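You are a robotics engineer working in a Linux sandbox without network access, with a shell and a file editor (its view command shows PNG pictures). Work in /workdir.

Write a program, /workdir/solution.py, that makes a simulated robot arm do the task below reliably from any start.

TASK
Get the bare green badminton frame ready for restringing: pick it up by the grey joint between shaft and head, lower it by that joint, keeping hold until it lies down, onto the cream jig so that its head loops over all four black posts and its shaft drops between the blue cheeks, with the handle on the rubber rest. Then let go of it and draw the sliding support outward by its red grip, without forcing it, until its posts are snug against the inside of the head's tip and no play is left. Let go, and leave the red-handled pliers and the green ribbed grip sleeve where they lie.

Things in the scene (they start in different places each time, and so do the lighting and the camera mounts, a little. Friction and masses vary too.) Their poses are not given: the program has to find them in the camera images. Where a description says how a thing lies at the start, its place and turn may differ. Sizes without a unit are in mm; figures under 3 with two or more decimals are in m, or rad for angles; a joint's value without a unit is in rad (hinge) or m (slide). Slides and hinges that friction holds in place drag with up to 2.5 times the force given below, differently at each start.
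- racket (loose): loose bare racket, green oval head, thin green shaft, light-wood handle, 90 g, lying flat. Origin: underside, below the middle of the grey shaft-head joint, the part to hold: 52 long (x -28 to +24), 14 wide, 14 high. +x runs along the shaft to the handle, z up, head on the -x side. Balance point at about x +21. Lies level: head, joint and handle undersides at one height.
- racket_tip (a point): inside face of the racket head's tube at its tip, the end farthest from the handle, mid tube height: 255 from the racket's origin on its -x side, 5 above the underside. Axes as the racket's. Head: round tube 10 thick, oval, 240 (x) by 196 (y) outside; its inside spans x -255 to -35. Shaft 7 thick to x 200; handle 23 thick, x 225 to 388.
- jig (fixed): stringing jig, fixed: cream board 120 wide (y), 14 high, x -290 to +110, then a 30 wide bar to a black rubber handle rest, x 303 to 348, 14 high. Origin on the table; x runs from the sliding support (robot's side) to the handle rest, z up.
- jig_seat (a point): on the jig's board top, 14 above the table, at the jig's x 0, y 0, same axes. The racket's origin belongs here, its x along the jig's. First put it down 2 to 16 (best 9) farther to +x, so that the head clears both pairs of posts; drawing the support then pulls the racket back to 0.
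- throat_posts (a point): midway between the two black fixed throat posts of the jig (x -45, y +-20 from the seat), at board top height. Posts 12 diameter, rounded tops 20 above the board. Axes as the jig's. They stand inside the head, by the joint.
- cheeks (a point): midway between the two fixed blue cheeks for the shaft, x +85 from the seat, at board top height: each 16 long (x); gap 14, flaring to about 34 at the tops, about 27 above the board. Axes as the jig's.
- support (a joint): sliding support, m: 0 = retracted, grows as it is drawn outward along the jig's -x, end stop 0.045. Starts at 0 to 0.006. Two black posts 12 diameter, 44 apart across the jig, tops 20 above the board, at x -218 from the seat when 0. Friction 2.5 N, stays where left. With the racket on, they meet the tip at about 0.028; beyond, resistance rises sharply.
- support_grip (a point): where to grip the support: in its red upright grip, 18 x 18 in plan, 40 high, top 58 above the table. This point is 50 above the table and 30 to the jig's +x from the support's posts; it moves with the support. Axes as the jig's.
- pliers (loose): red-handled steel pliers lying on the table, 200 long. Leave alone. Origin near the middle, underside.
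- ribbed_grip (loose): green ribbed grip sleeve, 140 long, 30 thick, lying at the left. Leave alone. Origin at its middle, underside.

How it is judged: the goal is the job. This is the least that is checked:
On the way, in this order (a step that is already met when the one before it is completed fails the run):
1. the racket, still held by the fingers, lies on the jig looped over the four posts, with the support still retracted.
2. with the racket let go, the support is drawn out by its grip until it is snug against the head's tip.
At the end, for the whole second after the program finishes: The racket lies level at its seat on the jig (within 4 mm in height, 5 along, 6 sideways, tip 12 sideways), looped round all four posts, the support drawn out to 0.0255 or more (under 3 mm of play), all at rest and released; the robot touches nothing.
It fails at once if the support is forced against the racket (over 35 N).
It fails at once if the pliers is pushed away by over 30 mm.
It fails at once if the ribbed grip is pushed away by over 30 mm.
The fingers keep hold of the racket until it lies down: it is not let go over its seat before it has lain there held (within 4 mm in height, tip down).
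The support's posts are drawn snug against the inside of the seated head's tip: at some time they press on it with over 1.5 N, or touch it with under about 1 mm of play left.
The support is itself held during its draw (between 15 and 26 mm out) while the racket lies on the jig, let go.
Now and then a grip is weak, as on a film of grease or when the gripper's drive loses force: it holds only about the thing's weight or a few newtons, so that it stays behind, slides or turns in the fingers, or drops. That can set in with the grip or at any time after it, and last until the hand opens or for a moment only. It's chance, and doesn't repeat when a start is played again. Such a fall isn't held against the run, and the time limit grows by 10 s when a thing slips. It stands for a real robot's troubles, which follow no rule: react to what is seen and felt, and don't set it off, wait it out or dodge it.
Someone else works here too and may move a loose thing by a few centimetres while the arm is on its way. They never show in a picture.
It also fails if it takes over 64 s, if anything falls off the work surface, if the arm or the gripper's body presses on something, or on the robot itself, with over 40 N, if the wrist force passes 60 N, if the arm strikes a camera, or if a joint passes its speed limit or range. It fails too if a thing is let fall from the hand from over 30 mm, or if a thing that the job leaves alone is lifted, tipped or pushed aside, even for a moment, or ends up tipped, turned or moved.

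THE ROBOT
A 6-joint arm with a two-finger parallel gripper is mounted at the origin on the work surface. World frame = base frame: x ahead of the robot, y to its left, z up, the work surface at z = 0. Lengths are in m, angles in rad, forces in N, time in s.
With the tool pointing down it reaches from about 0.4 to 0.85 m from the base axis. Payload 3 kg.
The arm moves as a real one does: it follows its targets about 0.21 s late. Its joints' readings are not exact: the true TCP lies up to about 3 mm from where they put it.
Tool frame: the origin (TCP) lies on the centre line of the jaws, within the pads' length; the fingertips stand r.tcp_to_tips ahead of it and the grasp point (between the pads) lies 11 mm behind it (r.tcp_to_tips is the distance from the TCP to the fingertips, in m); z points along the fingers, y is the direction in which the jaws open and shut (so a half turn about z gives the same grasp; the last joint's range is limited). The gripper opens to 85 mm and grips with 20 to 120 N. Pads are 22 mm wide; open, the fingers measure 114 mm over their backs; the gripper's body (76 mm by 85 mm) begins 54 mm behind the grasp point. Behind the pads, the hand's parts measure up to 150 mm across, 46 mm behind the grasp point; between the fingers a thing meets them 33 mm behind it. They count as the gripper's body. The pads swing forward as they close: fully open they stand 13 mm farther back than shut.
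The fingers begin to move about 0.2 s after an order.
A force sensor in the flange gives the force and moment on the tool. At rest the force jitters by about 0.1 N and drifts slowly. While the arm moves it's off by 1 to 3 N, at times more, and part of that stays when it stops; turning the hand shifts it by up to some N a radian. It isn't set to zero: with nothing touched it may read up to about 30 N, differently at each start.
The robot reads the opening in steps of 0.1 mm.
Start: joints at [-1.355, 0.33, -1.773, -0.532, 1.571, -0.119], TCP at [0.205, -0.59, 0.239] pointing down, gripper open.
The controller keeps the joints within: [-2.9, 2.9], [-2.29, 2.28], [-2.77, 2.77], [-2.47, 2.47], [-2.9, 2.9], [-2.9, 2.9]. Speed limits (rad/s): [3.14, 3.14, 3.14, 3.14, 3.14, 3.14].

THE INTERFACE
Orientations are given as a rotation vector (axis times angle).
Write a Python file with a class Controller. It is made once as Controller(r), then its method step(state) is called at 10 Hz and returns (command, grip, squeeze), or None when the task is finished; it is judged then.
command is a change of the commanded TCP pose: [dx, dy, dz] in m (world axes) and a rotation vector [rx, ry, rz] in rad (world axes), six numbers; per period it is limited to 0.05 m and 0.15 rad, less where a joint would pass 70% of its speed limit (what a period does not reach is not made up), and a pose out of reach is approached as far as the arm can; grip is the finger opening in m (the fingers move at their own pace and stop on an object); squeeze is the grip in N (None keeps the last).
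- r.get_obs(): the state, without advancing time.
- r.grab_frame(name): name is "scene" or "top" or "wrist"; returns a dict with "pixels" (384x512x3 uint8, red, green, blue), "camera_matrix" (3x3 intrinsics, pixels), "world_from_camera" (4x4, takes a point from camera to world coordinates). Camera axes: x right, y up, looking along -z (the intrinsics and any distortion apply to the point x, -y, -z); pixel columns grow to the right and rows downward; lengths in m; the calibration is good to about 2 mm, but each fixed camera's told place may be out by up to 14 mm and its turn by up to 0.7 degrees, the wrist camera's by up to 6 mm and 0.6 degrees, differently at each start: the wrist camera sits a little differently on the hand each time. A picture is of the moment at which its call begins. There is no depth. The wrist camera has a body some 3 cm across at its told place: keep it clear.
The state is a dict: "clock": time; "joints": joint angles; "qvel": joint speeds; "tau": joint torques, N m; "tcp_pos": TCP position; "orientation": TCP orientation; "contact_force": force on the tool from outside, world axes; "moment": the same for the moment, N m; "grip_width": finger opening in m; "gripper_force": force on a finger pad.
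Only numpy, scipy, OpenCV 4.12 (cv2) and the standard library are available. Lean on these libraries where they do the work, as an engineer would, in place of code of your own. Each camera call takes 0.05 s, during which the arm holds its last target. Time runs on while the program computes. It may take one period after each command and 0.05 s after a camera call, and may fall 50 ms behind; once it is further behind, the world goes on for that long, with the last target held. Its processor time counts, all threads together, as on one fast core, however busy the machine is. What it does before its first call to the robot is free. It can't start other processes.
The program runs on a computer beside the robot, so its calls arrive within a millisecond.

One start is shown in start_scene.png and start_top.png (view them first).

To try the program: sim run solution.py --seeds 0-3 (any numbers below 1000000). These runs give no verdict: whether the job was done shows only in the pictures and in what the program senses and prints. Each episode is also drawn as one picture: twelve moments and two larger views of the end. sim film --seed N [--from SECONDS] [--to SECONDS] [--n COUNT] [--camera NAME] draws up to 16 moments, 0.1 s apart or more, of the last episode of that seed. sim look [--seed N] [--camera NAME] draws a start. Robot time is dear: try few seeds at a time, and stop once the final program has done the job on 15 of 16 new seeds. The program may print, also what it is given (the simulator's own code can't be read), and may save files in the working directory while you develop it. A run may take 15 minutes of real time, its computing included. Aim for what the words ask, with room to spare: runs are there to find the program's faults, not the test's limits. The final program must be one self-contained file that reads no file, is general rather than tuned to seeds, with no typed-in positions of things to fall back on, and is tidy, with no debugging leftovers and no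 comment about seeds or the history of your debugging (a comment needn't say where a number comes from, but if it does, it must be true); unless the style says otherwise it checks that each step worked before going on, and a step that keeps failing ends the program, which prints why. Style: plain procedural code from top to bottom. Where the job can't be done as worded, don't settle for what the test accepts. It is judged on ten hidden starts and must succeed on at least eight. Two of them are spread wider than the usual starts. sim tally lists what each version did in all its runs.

View /workdir/start_scene.png

View /workdir/start_top.png

```bash
cd /workdir; ls -la; sim --help; sim run --help; sim look --help; sim film --help; nproc; python3 -V
```

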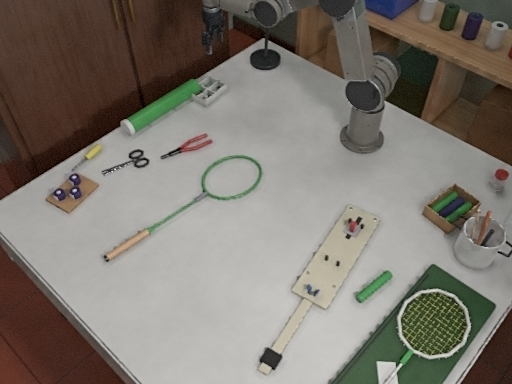

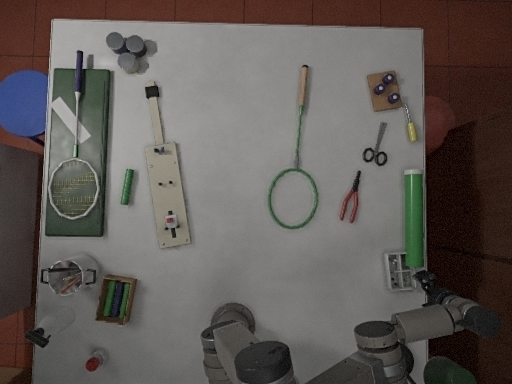

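```text
total 548
drwxr-xr-x  3 agent agent   4096 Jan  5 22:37 .
drwxr-xr-x 23 root  root    4096 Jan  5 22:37 ..
drwxr-xr-x  2 agent agent   4096 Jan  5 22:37 pics
-rw-r--r--  1 agent agent 278289 Jan  1  1970 start_scene.png
-rw-r--r--  1 agent agent 267795 Jan  1  1970 start_top.png
usage: sim [-h] {run,look,film,tally} ...

positional arguments:
  {run,look,film,tally}

options:
  -h, --help            show this help message and exit
usage: sim run [-h] [--seeds SEEDS] [--film] program

positional arguments:
  program

options:
  -h, --help     show this help message and exit
  --seeds SEEDS
  --film
usage: sim look [-h] [--seed SEED] [--camera CAMERA]

options:
  -h, --help       show this help message and exit
  --seed SEED
  --camera CAMERA
usage: sim film [-h] [--seed SEED] [--from START] [--to STOP] [--n N]
                [--camera CAMERA]

options:
  -h, --help       show this help message and exit
  --seed SEED
  --from START
  --to STOP
  --n N
  --camera CAMERA
4
Python 3.13.15
```

```bash
cd /workdir; for s in 0 1 2 3 4 5 6 7; do sim look --seed $s --camera top; done; sim look --seed 0 --camera wrist; sim look --seed 1; ls pics; python3 -c "import cv2,scipy,numpy;print(cv2.__version__,scipy.__version__,numpy.__version__)"; python3 -c "import matplotlib"; sim tally
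```

```text
picture: /workdir/pics/look_1.png
picture: /workdir/pics/look_2.png
picture: /workdir/pics/look_3.png
picture: /workdir/pics/look_4.png
picture: /workdir/pics/look_5.png
picture: /workdir/pics/look_6.png
picture: /workdir/pics/look_7.png
picture: /workdir/pics/look_8.png
picture: /workdir/pics/look_9.png
picture: /workdir/pics/look_10.png
look_1.png
look_10.png
look_2.png
look_3.png
look_4.png
look_5.png
look_6.png
look_7.png
look_8.png
look_9.png
4.12.0 1.16.1 2.3.5
no runs yet
Traceback (most recent call last):
  File "<string>", line 1, in <module>
    import matplotlib
ModuleNotFoundError: No module named 'matplotlib'
```

```bash
cd /workdir; mkdir -p dev; python3 -c "
import cv2,numpy as np
ims=[cv2.imread(f'pics/look_{i}.png') for i in range(1,11)]
print([i.shape for i in ims])
ims=[cv2.resize(i,(512,384)) for i in ims]
cv2.imwrite('dev/m.png',np.vstack([np.hstack(ims[i*3:i*3+3]) for i in range(3)]))
"
```

View /workdir/dev/m.png

```text
[(384, 512, 3), (384, 512, 3), (384, 512, 3), (384, 512, 3), (384, 512, 3), (384, 512, 3), (384, 512, 3), (384, 512, 3), (384, 512, 3), (384, 512, 3)]
```

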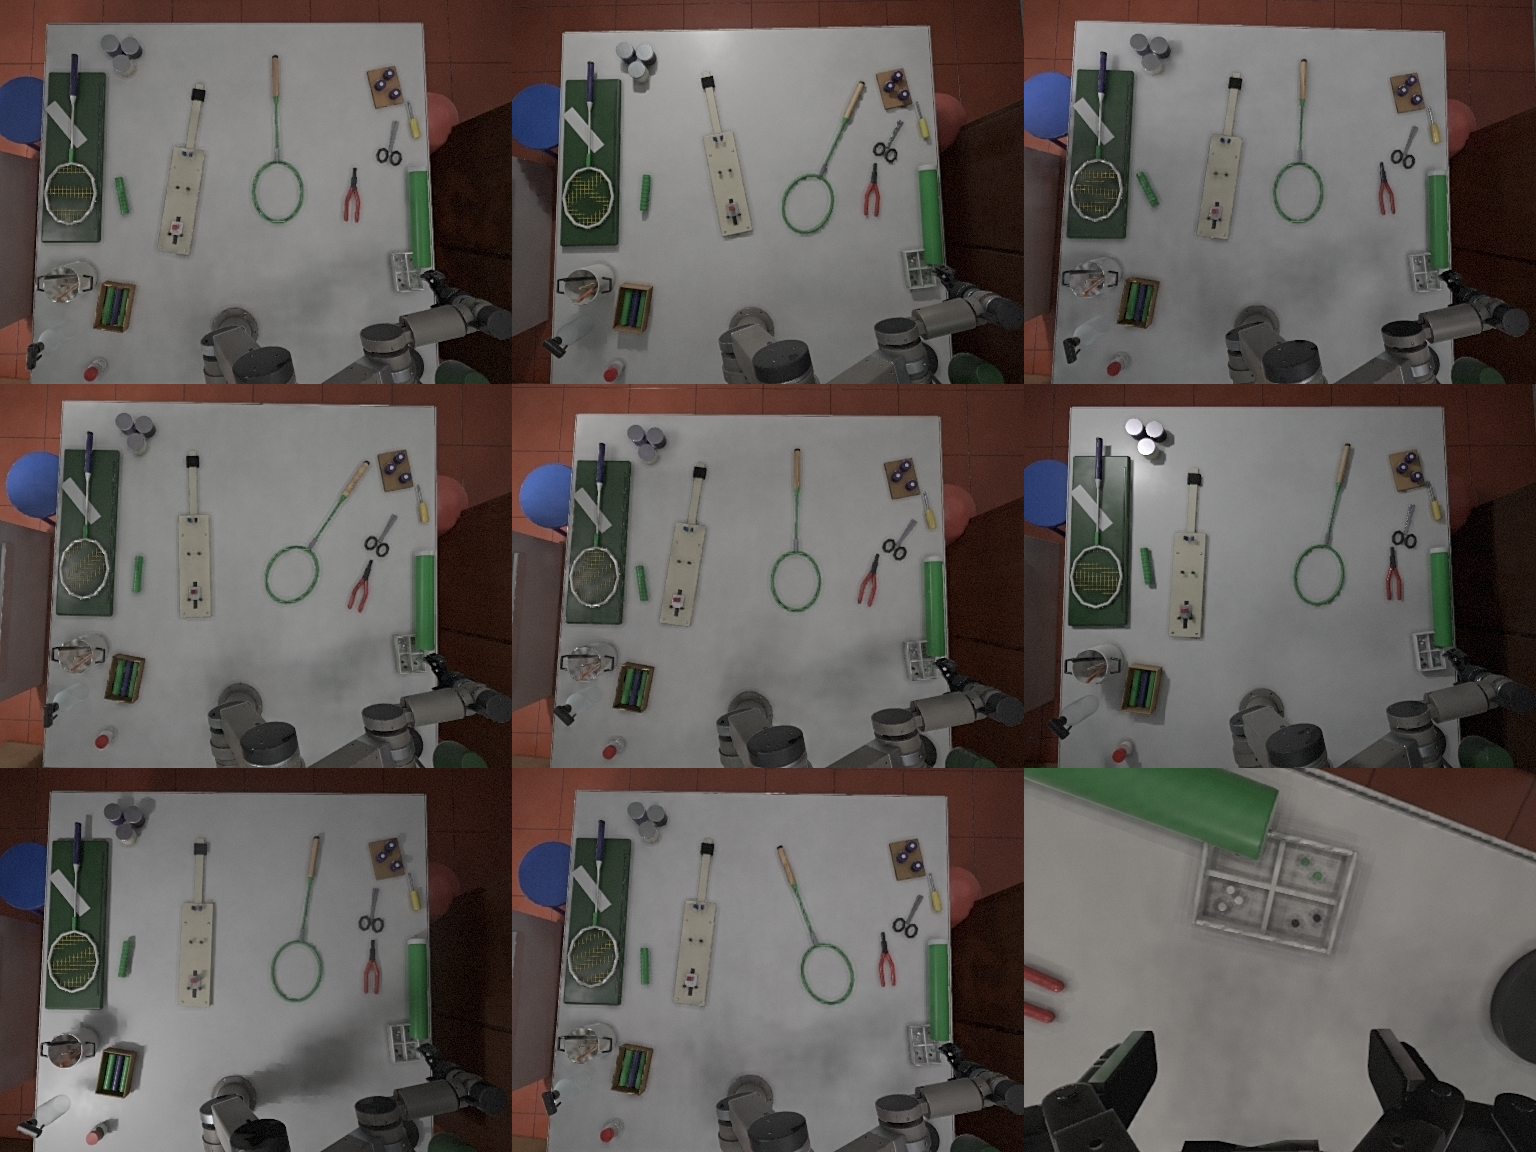

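```bash
cd /workdir; cat > dev/p0.py <<'E'
import numpy as np, pickle, time, os
from scipy.spatial.transform import Rotation as R
class Controller:
    def __init__(s,r): s.r=r
    def step(s,st):
        np.set_printoptions(precision=4,suppress=True)
        print(st, s.r.tcp_to_tips, [a for a in dir(s.r) if a[0]!='_'])
        d={}
        for n in ('scene','top','wrist'):
            f=s.r.grab_frame(n); d[n]=f
            print(n,{k:v for k,v in f.items() if k!='pixels'})
        T=np.eye(4);T[:3,:3]=R.from_rotvec(st['orientation']).as_matrix();T[:3,3]=st['tcp_pos']
        print(T); print(np.linalg.inv(T)@d['wrist']['world_from_camera'])
        d['st']=st
        n=len([x for x in os.listdir('/workdir/dev') if x.startswith('start_')])
        pickle.dump(d,open(f'/workdir/dev/start_{n}_{os.getpid()}.pkl','wb'))
        return None
E
sim run dev/p0.py --seeds 0-1; ls dev pics
```

```text
seed 0: ran (1.45 s)
  peaks (forces smoothed over 0.04 s; joint_speed as a share of its limit): {'wrist_N': 0.02, 'joint_speed': 0.0}
  printed:
    {'clock': 0.0, 'joints': array([-1.355 ,  0.3304, -1.7733, -0.5317,  1.5708, -0.119 ]), 'qvel': array([ 0.0005, -0.0003, -0.0014, -0.0004, -0.0008, -0.0001]), 'tau': array([  0.0205, -49.1917,  23.0385,  -5.6621,  -0.001 ,   0.0099]), 'tcp_pos': array([ 0.2053, -0.5901,  0.2387]), 'orientation': array([-2.5599,  1.8198,  0.0014]), 'contact_force': array([  5.2735,  10.1193, -16.9489]), 'moment': array([ 0.3358, -0.0154,  0.0967]), 'gripper_force': 0.0, 'grip_width': 0.085344} 0.008 ['Unreachable', 'get_obs', 'grab_frame', 'tcp_to_tips']
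    scene {'camera_matrix': array([[514.8496,   0.    , 257.121 ],
           [  0.    , 514.8496, 197.7108],
           [  0.    ,   0.    ,   1.    ]]), 'world_from_camera': array([[-0.6894, -0.552 ,  0.4691,  1.3212],
           [ 0.7242, -0.5375,  0.4319,  0.7092],
           [ 0.0137,  0.6375,  0.7703,  1.4011],
           [ 0.    ,  0.    ,  0.    ,  1.    ]])}
    top {'camera_matrix': array([[311.591 ,   0.    , 252.6582],
           [  0.    , 311.591 , 189.3052],
           [  0.    ,   0.    ,   1.    ]]), 'world_from_camera': array([[-0.013 ,  0.9975, -0.0696,  0.4527],
           [-0.9999, -0.0129,  0.0024, -0.0644],
           [ 0.0015,  0.0696,  0.9976,  1.2015],
           [ 0.    ,  0.    ,  0.    ,  1.    ]])}
    wrist {'camera_matrix': array([[352.756 ,   0.    , 256.0189],
           [  0.    , 352.756 , 196.2108],
           [  0.    ,   0.    ,   1.    ]]), 'world_from_camera': array([[-0.9449,  0.3152,  0.0887,  0.2187],
           [-0.3275, -0.91  , -0.2544, -0.6572],
           [ 0.0005, -0.2694,  0.963 ,  0.3732],
           [ 0.    ,  0.    ,  0.    ,  1.    ]])}
    [[ 0.3286 -0.9445 -0.0003  0.2053]
     [-0.9445 -0.3286  0.0012 -0.5901]
     [-0.0012 -0.0001 -1.      0.2387]
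     [ 0.      0.      0.      1.    ]]
    [[-0.0012  0.9633  0.2683  0.0677]
     [ 1.      0.0013 -0.0003  0.0094]
     [-0.0006  0.2683 -0.9633 -0.1345]
     [ 0.      0.      0.      1.    ]]
seed 1: ran (1.45 s)
  peaks (forces smoothed over 0.04 s; joint_speed as a share of its limit): {'wrist_N': 0.02, 'joint_speed': 0.0}
  printed:
    {'clock': 0.0, 'joints': array([-1.355 ,  0.3304, -1.7733, -0.5317,  1.5708, -0.119 ]), 'qvel': array([-0.0003,  0.0003, -0.0013,  0.    ,  0.0014,  0.001 ]), 'tau': array([  0.0259, -49.2242,  23.0508,  -5.6584,   0.0264,   0.023 ]), 'tcp_pos': array([ 0.2053, -0.5901,  0.2387]), 'orientation': array([-2.5598,  1.8198,  0.0014]), 'contact_force': array([ 1.5024, -9.6587, -4.3708]), 'moment': array([0.0364, 0.0042, 0.0229]), 'gripper_force': 0.0, 'grip_width': 0.085344} 0.008 ['Unreachable', 'get_obs', 'grab_frame', 'tcp_to_tips']
    scene {'camera_matrix': array([[514.8496,   0.    , 257.121 ],
           [  0.    , 514.8496, 197.7108],
           [  0.    ,   0.    ,   1.    ]]), 'world_from_camera': array([[-0.6782, -0.5635,  0.4717,  1.3274],
           [ 0.7348, -0.5263,  0.4278,  0.6901],
           [ 0.0072,  0.6368,  0.771 ,  1.355 ],
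           [ 0.    ,  0.    ,  0.    ,  1.    ]])}
    top {'camera_matrix': array([[311.591 ,   0.    , 252.6582],
           [  0.    , 311.591 , 189.3052],
           [  0.    ,   0.    ,   1.    ]]), 'world_from_camera': array([[-0.0199,  0.9966, -0.0802,  0.4253],
           [-0.9998, -0.0204, -0.006 , -0.0508],
           [-0.0076,  0.08  ,  0.9968,  1.2162],
           [ 0.    ,  0.    ,  0.    ,  1.    ]])}
    wrist {'camera_matrix': array([[352.756 ,   0.    , 256.0189],
           [  0.    , 352.756 , 196.2108],
           [  0.    ,   0.    ,   1.    ]]), 'world_from_camera': array([[-0.9449,  0.3152,  0.0887,  0.2187],
           [-0.3275, -0.91  , -0.2544, -0.6572],
           [ 0.0005, -0.2694,  0.963 ,  0.3732],
           [ 0.    ,  0.    ,  0.    ,  1.    ]])}
    [[ 0.3286 -0.9445 -0.0003  0.2053]
     [-0.9445 -0.3286  0.0012 -0.5901]
     [-0.0012 -0.0001 -1.      0.2387]
     [ 0.      0.      0.      1.    ]]
    [[-0.0012  0.9633  0.2682  0.0677]
     [ 1.      0.0013 -0.0003  0.0094]
     [-0.0006  0.2682 -0.9634 -0.1345]
     [ 0.      0.      0.      1.    ]]
2 run
dev:
m.png
p0.py
start_0_1331.pkl
start_1_1330.pkl

pics:
look_1.png
look_10.png
look_2.png
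look_3.png
look_4.png
look_5.png
look_6.png
look_7.png
look_8.png
look_9.png
```

```bash
cd /workdir; python3 -c "
import cv2,numpy as np,pickle,glob
for k,f in enumerate(sorted(glob.glob('dev/start_*.pkl'))):
    d=pickle.load(open(f,'rb'))
    outs=[]
    for n in ('top','scene'):
        fr=d[n];K=fr['camera_matrix'];T=np.linalg.inv(fr['world_from_camera'])
        P=K@np.diag([1,-1,-1])@T[:3]
        s=0.0015
        A=np.array([[0,-s,1.25],[-s,0,0.6],[0,0,0.01],[0,0,1]])
        outs.append(cv2.warpPerspective(fr['pixels'],P@A,(800,750),flags=cv2.WARP_INVERSE_MAP|cv2.INTER_CUBIC))
    print(f,d['top']['world_from_camera'][:3,3])
    cv2.imwrite(f'dev/o{k}.png',np.hstack(outs)[...,::-1])
"
```

View /workdir/dev/o0.png

```text
dev/start_0_1331.pkl [ 0.42525884 -0.05081522  1.21616824]
dev/start_1_1330.pkl [ 0.45265908 -0.06440765  1.2014608 ]
```

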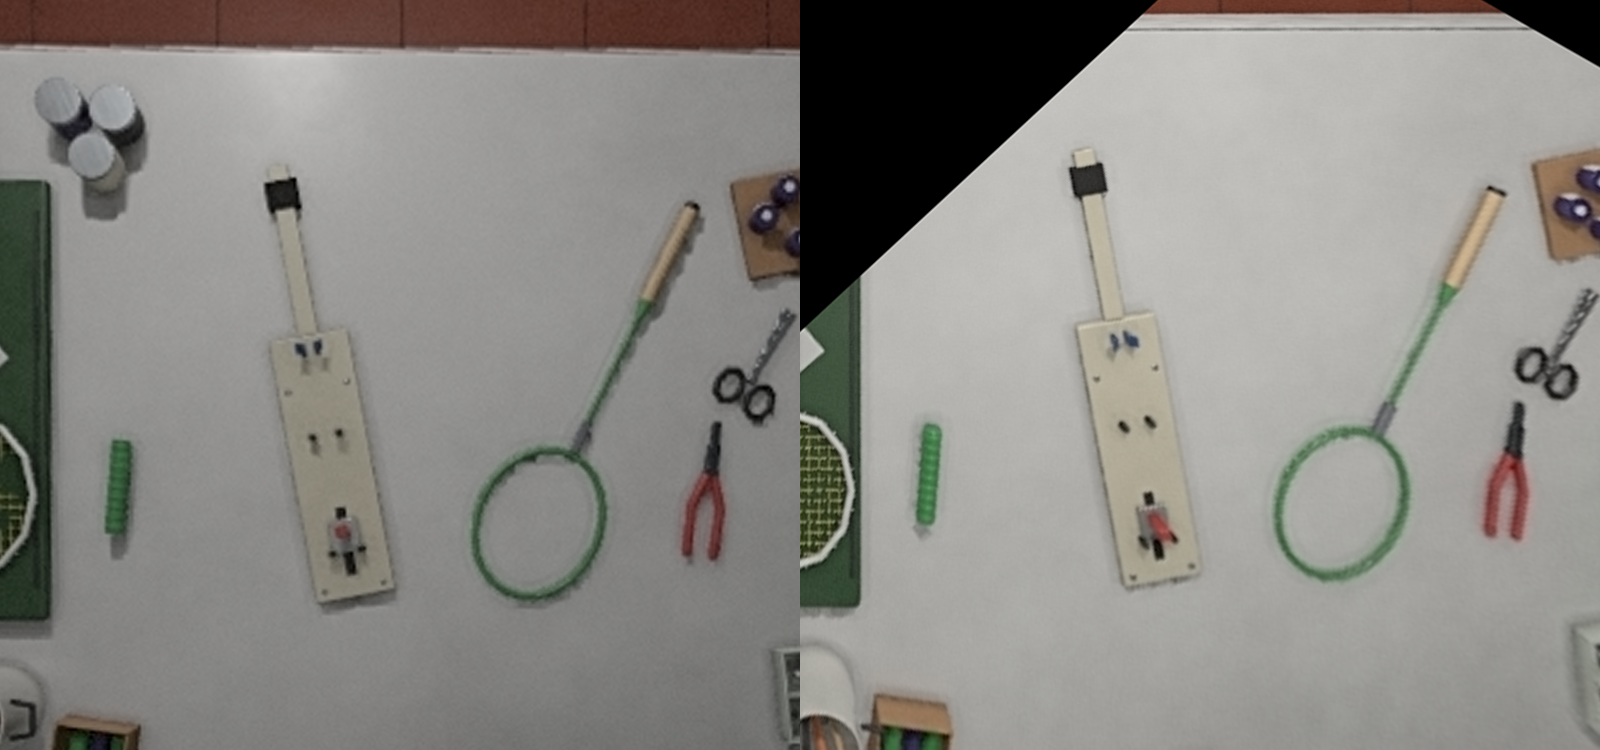

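```bash
cd /workdir; cat > dev/p1.py <<'E'
import numpy as np, pickle, time, os, cv2
from scipy.spatial.transform import Rotation as Rot
cv2.setNumThreads(1)
def chroma(px):
    f=cv2.GaussianBlur(px.astype(np.float32),(0,0),0.6)
    r,g,b=cv2.split(f); s=(r+g+b)/3+12
    return (g-np.maximum(r,b))/s,(np.minimum(r,g)-b-np.abs(r-g))/s
def proj(fr): return fr['camera_matrix']@np.diag([1,-1,-1])@np.linalg.inv(fr['world_from_camera'])[:3]
def search(img,P,pos,neg):
    cell=0.005; best=(-9,)
    A=np.array([[cell,0,-0.1],[0,cell,-0.9],[0,0,0.01],[0,0,1]])
    m=cv2.warpPerspective(img,P@A,(290,360),flags=cv2.WARP_INVERSE_MAP|cv2.INTER_LINEAR)
    m=cv2.GaussianBlur(m,(0,0),1.0)
    for yaw in np.radians(np.arange(-90,91,3)):
        c,s=np.cos(yaw),np.sin(yaw); k=np.zeros((161,161),np.float32)
        for pts,w in((pos,1),(neg,-1)):
            q=np.rint(pts@np.array([[c,s],[-s,c]])/cell).astype(int)+80
            np.add.at(k,(q[:,1],q[:,0]),w/len(pts))
        _,v,_,l=cv2.minMaxLoc(cv2.matchTemplate(m,k,cv2.TM_CCORR))
        if v>best[0]: best=(v,(l[0]+80)*cell-0.1,(l[1]+80)*cell-0.9,yaw)
    return best
def coarse(fr):
    g,y=chroma(fr['pixels']);P=proj(fr)
    a=np.linspace(0,2*np.pi,80,endpoint=False)
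    ring=lambda d:np.c_[-.145+(.115+d)*np.cos(a),(.093+d)*np.sin(a)]
    line=lambda x0,x1,y:np.c_[np.arange(x0,x1,.005),np.arange(x0,x1,.005)*0+y]
    rk=search(np.clip(g/.15,0,1),P,np.r_[ring(0),line(.03,.22,0)],np.r_[ring(.02),ring(-.02),line(.03,.22,.02),line(.03,.22,-.02)])
    jg=search(np.clip(y/.08,0,1),P,np.r_[line(-.28,.1,.05),line(-.28,.1,-.05),line(.11,.3,0)],np.r_[line(-.3,.12,.075),line(-.3,.12,-.075),line(.12,.3,.04),line(.12,.3,-.04),line(-.35,-.3,.03),line(-.35,-.3,-.03)])
    return rk,jg
def down(yaw): return Rot.from_euler('z',yaw)*Rot.from_euler('x',np.pi)
class Controller:
    def __init__(s,r): s.r=r; s.g=s.run(); s.log=[]
    def step(s,st):
        s.st=st
        return next(s.g,None)
    def move(s,p,R,w=.085):
        p=np.array(p); d=p-s.p; rv=(R*s.R.inv()).as_rotvec()
        n=int(max(4,np.linalg.norm(d)/.025,np.linalg.norm(rv)/.08))+1
        u=np.diff((1-np.cos(np.linspace(0,np.pi,n+1)))/2)
        for k in u: yield np.r_[d*k,rv*k],w,None
        s.p,s.R=p,R
        for i in range(8):
            yield np.zeros(6),w,None
            print(i,(s.st['tcp_pos']-p)*1e3,(Rot.from_rotvec(s.st['orientation'])*R.inv()).as_rotvec()*1e3,s.st['contact_force'],s.st['moment'])
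        print(s.st['clock'],s.st['joints'])
        s.log.append((s.r.get_obs(),{n:s.r.grab_frame(n) for n in('wrist','top','scene')}))
    def run(s):
        np.set_printoptions(precision=3,suppress=True,linewidth=200)
        s.p=s.st['tcp_pos'];s.R=Rot.from_rotvec(s.st['orientation'])
        s.log.append((s.r.get_obs(),{n:s.r.grab_frame(n) for n in('wrist','top','scene')}))
        rk,jg=coarse(s.log[0][1]['top']);print(rk,jg,s.r.get_obs()['clock'])
        at=lambda o,x,y,z:[o[1]+x*np.cos(o[3])-y*np.sin(o[3]),o[2]+x*np.sin(o[3])+y*np.cos(o[3]),z]
        yield from s.move(at(rk,0,0,.22),down(rk[3]))
        yield from s.move(at(rk,0,0,.08),down(rk[3]))
        yield from s.move(at(rk,0,0,.05),down(rk[3]),.014)
        yield from s.move(at(rk,0,0,.15),down(rk[3]),.04)
        yield from s.move(at(jg,-.08,0,.25),down(jg[3]))
        yield from s.move(at(jg,-.08,0,.18),down(jg[3]+1.57))
        yield from s.move(at(jg,-.08,0,.18),down(jg[3]-1.57))
        yield from s.move(at(jg,0,0,.11),down(jg[3]))
        yield from s.move(at(jg,-.19,0,.11),down(jg[3]))
        pickle.dump((rk,jg,s.log),open(f'/workdir/dev/p1_{rk[1]:.3f}.pkl','wb'))
E
sim run dev/p1.py --seeds 1; python3 -c "
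import cv2,numpy as np,pickle,glob
rk,jg,log=pickle.load(open(glob.glob('dev/p1_*.pkl')[0],'rb'))
ims=[l[1]['wrist']['pixels'][...,::-1] for l in log[1:]]
cv2.imwrite('dev/m.png',np.vstack([np.hstack(ims[i*3:i*3+3]) for i in range(3)]))
ims=[log[i][1][n]['pixels'][...,::-1] for n in ('top','scene') for i in (3,8,9)]
cv2.imwrite('dev/m2.png',np.vstack([np.hstack(ims[i*3:i*3+3]) for i in range(2)]))
"
```

View /workdir/dev/m.png

View /workdir/dev/m2.png

```text
seed 1: ran (24.19 s, 0.09 s of it while the program computed)
  peaks (forces smoothed over 0.04 s; joint_speed as a share of its limit): {'wrist_N': 1.5, 'joint_speed': 0.39}
  printed:
    (0.6999619007110596, 0.5950000000000001, -0.27, np.float64(-0.47123889803846897)) (0.5921812057495117, 0.645, 0.12, np.float64(0.20943951023931956)) 0.2417
    0 [-5.752 -4.491  2.098] [-2.156 -3.566 -9.003] [ 3.315 -6.157 -4.306] [ 0.015  0.01  -0.035]
    1 [-2.343 -1.874  1.342] [-1.502 -2.492 -3.184] [ 3.379 -5.916 -4.428] [ 0.037  0.016 -0.047]
    2 [-0.913 -0.862  0.962] [-1.132 -1.89  -1.001] [ 3.614 -6.03  -4.207] [ 0.01   0.035 -0.035]
    3 [-0.344 -0.5    0.782] [-0.926 -1.552 -0.271] [ 3.265 -6.5   -4.45 ] [ 0.017  0.025 -0.028]
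    4 [-0.119 -0.363  0.678] [-0.798 -1.336 -0.047] [ 3.271 -6.113 -4.445] [ 0.006  0.018 -0.034]
    5 [-0.023 -0.305  0.632] [-0.731 -1.219  0.012] [ 2.973 -6.233 -4.389] [ 0.025  0.031 -0.027]
    6 [ 0.023 -0.268  0.603] [-0.682 -1.145  0.033] [ 3.146 -6.283 -4.586] [ 0.011  0.05  -0.05 ]
    7 [ 0.041 -0.248  0.587] [-0.653 -1.093  0.033] [ 3.235 -6.225 -4.477] [ 0.026  0.032 -0.041]
    3.1417 [-0.54   0.426 -1.7   -0.556  1.571 -0.069]
    0 [ 2.504 -1.649 21.205] [-0.517 -0.876  0.063] [ 2.523 -6.07  -5.549] [ 0.022  0.011 -0.04 ]
    1 [ 2.03  -1.368  9.802] [-0.635 -1.049  0.067] [ 3.714 -6.082 -5.261] [ 0.021  0.03  -0.007]
    2 [ 1.44  -1.013  4.773] [-0.974 -1.624  0.065] [ 3.325 -6.53  -4.455] [ 0.014  0.024 -0.055]
    3 [ 0.943 -0.711  2.574] [-0.97  -1.628  0.068] [ 3.517 -6.046 -4.221] [ 0.023  0.032 -0.031]
    4 [ 0.62  -0.52   1.602] [-0.909 -1.519  0.069] [ 3.223 -6.19  -4.18 ] [ 0.025  0.046 -0.031]
    5 [ 0.413 -0.393  1.127] [-0.816 -1.371  0.073] [ 3.401 -6.119 -4.331] [ 0.014  0.032 -0.053]
    6 [ 0.276 -0.31   0.876] [-0.735 -1.234  0.073] [ 3.439 -6.318 -4.496] [ 0.013  0.042 -0.031]
    7 [ 0.193 -0.267  0.74 ] [-0.685 -1.145  0.062] [ 3.409 -6.461 -4.372] [ 0.011  0.026 -0.043]
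    4.6917 [-0.54   0.694 -1.817 -0.942  1.571 -0.069]
    0 [-0.    -0.144  5.597] [-0.341 -0.579  0.074] [ 3.687 -6.385 -4.439] [ 0.025  0.036 -0.037]
    1 [-0.015 -0.146  2.508] [-0.377 -0.625  0.061] [ 4.064 -6.102 -4.053] [ 0.026  0.03  -0.037]
    2 [ 0.024 -0.165  1.294] [-0.502 -0.841  0.064] [ 3.569 -6.157 -4.421] [-0.005  0.038 -0.039]
    3 [ 0.047 -0.176  0.847] [-0.578 -0.971  0.068] [ 3.269 -6.112 -4.152] [-0.005  0.037 -0.055]
    4 [ 0.054 -0.178  0.675] [-0.602 -1.009  0.073] [ 3.633 -6.455 -4.068] [ 0.012  0.037 -0.037]
    5 [ 0.05  -0.175  0.598] [-0.593 -1.004  0.068] [ 3.24  -6.206 -3.974] [-0.009  0.03  -0.044]
    6 [ 0.048 -0.171  0.567] [-0.589 -0.988  0.07 ] [ 3.37  -6.344 -4.055] [ 0.019  0.034 -0.037]
    7 [ 0.047 -0.176  0.558] [-0.588 -0.987  0.07 ] [ 3.185 -6.282 -4.059] [ 0.02   0.013 -0.04 ]
    6.1417 [-0.54   0.765 -1.82  -1.015  1.571 -0.069]
    0 [ -2.083   1.106 -23.947] [3.521 5.86  0.07 ] [ 3.693 -6.953 -3.981] [ 0.03   0.022 -0.034]
    1 [ -2.16    1.145 -12.995] [3.366 5.606 0.062] [ 3.598 -6.242 -4.354] [ 0.011  0.035 -0.014]
    2 [-1.55   0.782 -6.653] [2.308 3.844 0.069] [ 3.411 -6.148 -4.38 ] [ 0.015  0.033 -0.015]
    3 [-0.978  0.437 -3.269] [1.26  2.093 0.061] [ 3.087 -6.066 -4.555] [ 0.01   0.033 -0.032]
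    4 [-0.593  0.209 -1.529] [0.558 0.92  0.07 ] [ 3.444 -6.676 -4.514] [ 0.012  0.035 -0.029]
    5 [-0.335  0.053 -0.59 ] [0.081 0.134 0.069] [ 3.301 -6.59  -4.484] [ 0.013  0.021 -0.028]
    6 [-0.175 -0.047 -0.083] [-0.202 -0.341  0.063] [ 3.296 -6.287 -4.513] [ 0.024  0.027 -0.04 ]
    7 [-0.073 -0.104  0.205] [-0.379 -0.633  0.07 ] [ 3.208 -6.302 -4.556] [ 0.041  0.045 -0.038]
    7.5917 [-0.54   0.546 -1.781 -0.756  1.571 -0.069]
    0 [-0.895 -8.858 -3.832] [ -0.104   2.708 -16.778] [ 2.686 -2.492 -3.678] [ 0.038  0.053 -0.055]
    1 [-0.723 -3.643 -1.646] [-0.046  1.236 -6.874] [ 2.904 -2.409 -4.256] [ 0.019  0.051 -0.051]
    2 [-0.508 -1.557 -0.616] [-0.017  0.405 -2.829] [ 2.893 -3.087 -4.398] [ 0.005  0.066 -0.04 ]
    3 [-0.322 -0.779 -0.108] [ 0.015 -0.123 -1.251] [ 3.068 -2.994 -3.823] [-0.006  0.065 -0.052]
    4 [-0.179 -0.492  0.175] [ 0.024 -0.506 -0.622] [ 2.748 -3.033 -4.118] [-0.001  0.044 -0.053]
    5 [-0.084 -0.373  0.339] [ 0.039 -0.765 -0.343] [ 2.584 -2.963 -4.445] [-0.028  0.063 -0.036]
    6 [-0.03  -0.311  0.428] [ 0.047 -0.921 -0.197] [ 2.861 -3.301 -4.443] [-0.004  0.063 -0.051]
    7 [ 0.007 -0.28   0.485] [ 0.051 -1.026 -0.115] [ 2.781 -3.237 -4.383] [-0.011  0.068 -0.052]
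    10.1417 [ 0.051  0.191 -1.919 -0.54   1.571 -0.159]
    0 [ 2.803 -0.097  8.487] [  0.585  -9.17  -24.777] [-3.502 -1.297 -4.019] [-0.071  0.017  0.067]
    1 [ 1.911 -0.146  5.672] [ 0.36  -6.391 -9.96 ] [-4.334 -0.872 -3.707] [-0.072  0.045  0.067]
    2 [ 1.129 -0.182  3.486] [ 0.194 -3.627 -3.604] [-3.779 -0.31  -4.046] [-0.068  0.037  0.056]
    3 [ 0.665 -0.213  2.193] [ 0.099 -1.956 -1.077] [-4.274 -0.687 -3.63 ] [-0.073  0.027  0.065]
    4 [ 0.393 -0.22   1.463] [ 0.057 -1.01  -0.086] [-4.319 -0.877 -3.973] [-0.066  0.032  0.057]
    5 [ 0.24  -0.229  1.064] [ 0.027 -0.508  0.277] [-3.913 -0.993 -4.206] [-0.084  0.022  0.087]
    6 [ 0.146 -0.235  0.835] [ 0.015 -0.222  0.402] [-3.843 -0.978 -4.021] [-0.087  0.038  0.067]
    7 [ 0.095 -0.239  0.712] [ 0.008 -0.08   0.443] [-3.856 -0.79  -4.232] [-0.061  0.016  0.059]
    13.0917 [ 0.051  0.319 -2.023 -0.772  1.571 -1.729]
    0 [0.042 0.037 0.536] [ 1.33  -1.059 12.966] [  1.162 -10.148  -4.943] [ 0.01  -0.016  0.012]
    1 [0.042 0.04  0.537] [ 1.333 -1.058  5.204] [ 1.243 -9.959 -4.241] [ 0.008 -0.004  0.033]
    2 [0.041 0.042 0.539] [ 1.344 -1.052  1.839] [ 1.154 -9.811 -4.215] [ 0.005 -0.009  0.032]
    3 [0.043 0.04  0.538] [ 1.335 -1.056  0.457] [ 1.215 -9.885 -4.396] [ 0.01  -0.019  0.033]
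    4 [ 0.047 -0.049  0.536] [ 0.914 -1.072 -0.088] [ 1.15  -9.324 -4.353] [0.022 0.022 0.023]
    5 [ 0.056 -0.315  0.529] [-0.281 -1.115 -0.313] [ 1.104 -9.511 -4.205] [0.021 0.001 0.041]
    6 [ 0.061 -0.379  0.536] [-0.582 -1.144 -0.396] [ 1.165 -9.685 -4.017] [ 0.029 -0.017  0.011]
    7 [ 0.068 -0.426  0.541] [-0.781 -1.169 -0.435] [ 1.027 -9.659 -4.213] [ 0.012 -0.011  0.046]
    18.0417 [ 0.051  0.32  -2.024 -0.774  1.57   1.412]
    0 [-3.679 -0.704 -0.905] [ -1.808   8.231 -27.441] [ 2.962 -2.742 -4.809] [-0.014  0.036 -0.052]
    1 [-1.974 -0.541 -0.564] [ -1.461   4.57  -11.8  ] [ 3.156 -3.011 -4.138] [ 0.01   0.063 -0.037]
    2 [-1.083 -0.477 -0.23 ] [-1.287  2.383 -4.947] [ 3.006 -2.957 -4.502] [-0.017  0.063 -0.051]
    3 [-0.597 -0.44   0.038] [-1.187  1.01  -2.056] [ 2.928 -3.354 -4.166] [-0.014  0.04  -0.062]
    4 [-0.33  -0.421  0.225] [-1.122  0.158 -0.851] [ 2.803 -3.38  -4.16 ] [-0.003  0.053 -0.047]
    5 [-0.173 -0.414  0.353] [-1.082 -0.38  -0.343] [ 2.742 -3.015 -3.938] [-0.007  0.052 -0.052]
    6 [-0.083 -0.406  0.43 ] [-1.064 -0.703 -0.104] [ 2.632 -3.261 -4.312] [-0.012  0.054 -0.041]
    7 [-0.028 -0.399  0.484] [-1.046 -0.917  0.006] [ 2.87  -3.211 -4.431] [-0.023  0.06  -0.032]
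    20.9917 [ 0.07   0.632 -1.797 -0.859  1.57  -0.139]
    0 [18.177  7.049 -0.627] [-1.11  -0.193  8.926] [ 2.565 -3.259 -4.31 ] [-0.018  0.104 -0.041]
    1 [ 8.387  4.905 -0.544] [-1.106 -0.28   8.596] [ 3.015 -2.298 -4.853] [-0.018  0.095 -0.052]
    2 [ 3.695  3.007 -0.28 ] [-1.096 -0.38   6.36 ] [ 3.378 -2.712 -4.24 ] [-0.016  0.051 -0.05 ]
    3 [1.702 1.536 0.071] [-1.104 -0.776  3.935] [ 2.968 -2.794 -4.092] [-0.008  0.062 -0.038]
    4 [0.87  0.584 0.324] [-1.09  -1.08   2.153] [ 3.323 -2.814 -4.153] [-0.019  0.069 -0.033]
    5 [0.497 0.03  0.464] [-1.089 -1.227  1.062] [ 3.09  -2.55  -4.069] [-0.014  0.042 -0.041]
    6 [0.313 0.013 0.534] [ 0.187 -1.266  0.467] [ 2.843 -2.806 -4.045] [-0.012  0.053 -0.035]
    7 [ 0.211 -0.126  0.562] [ 0.19  -1.263  0.185] [ 3.067 -2.85  -4.321] [-0.016  0.053 -0.045]
    22.7417 [ 0.013  0.306 -2.448 -1.184  1.571 -0.196]
seed 1 drawn, picture: /workdir/pics/film_3_1.png
1 run
```

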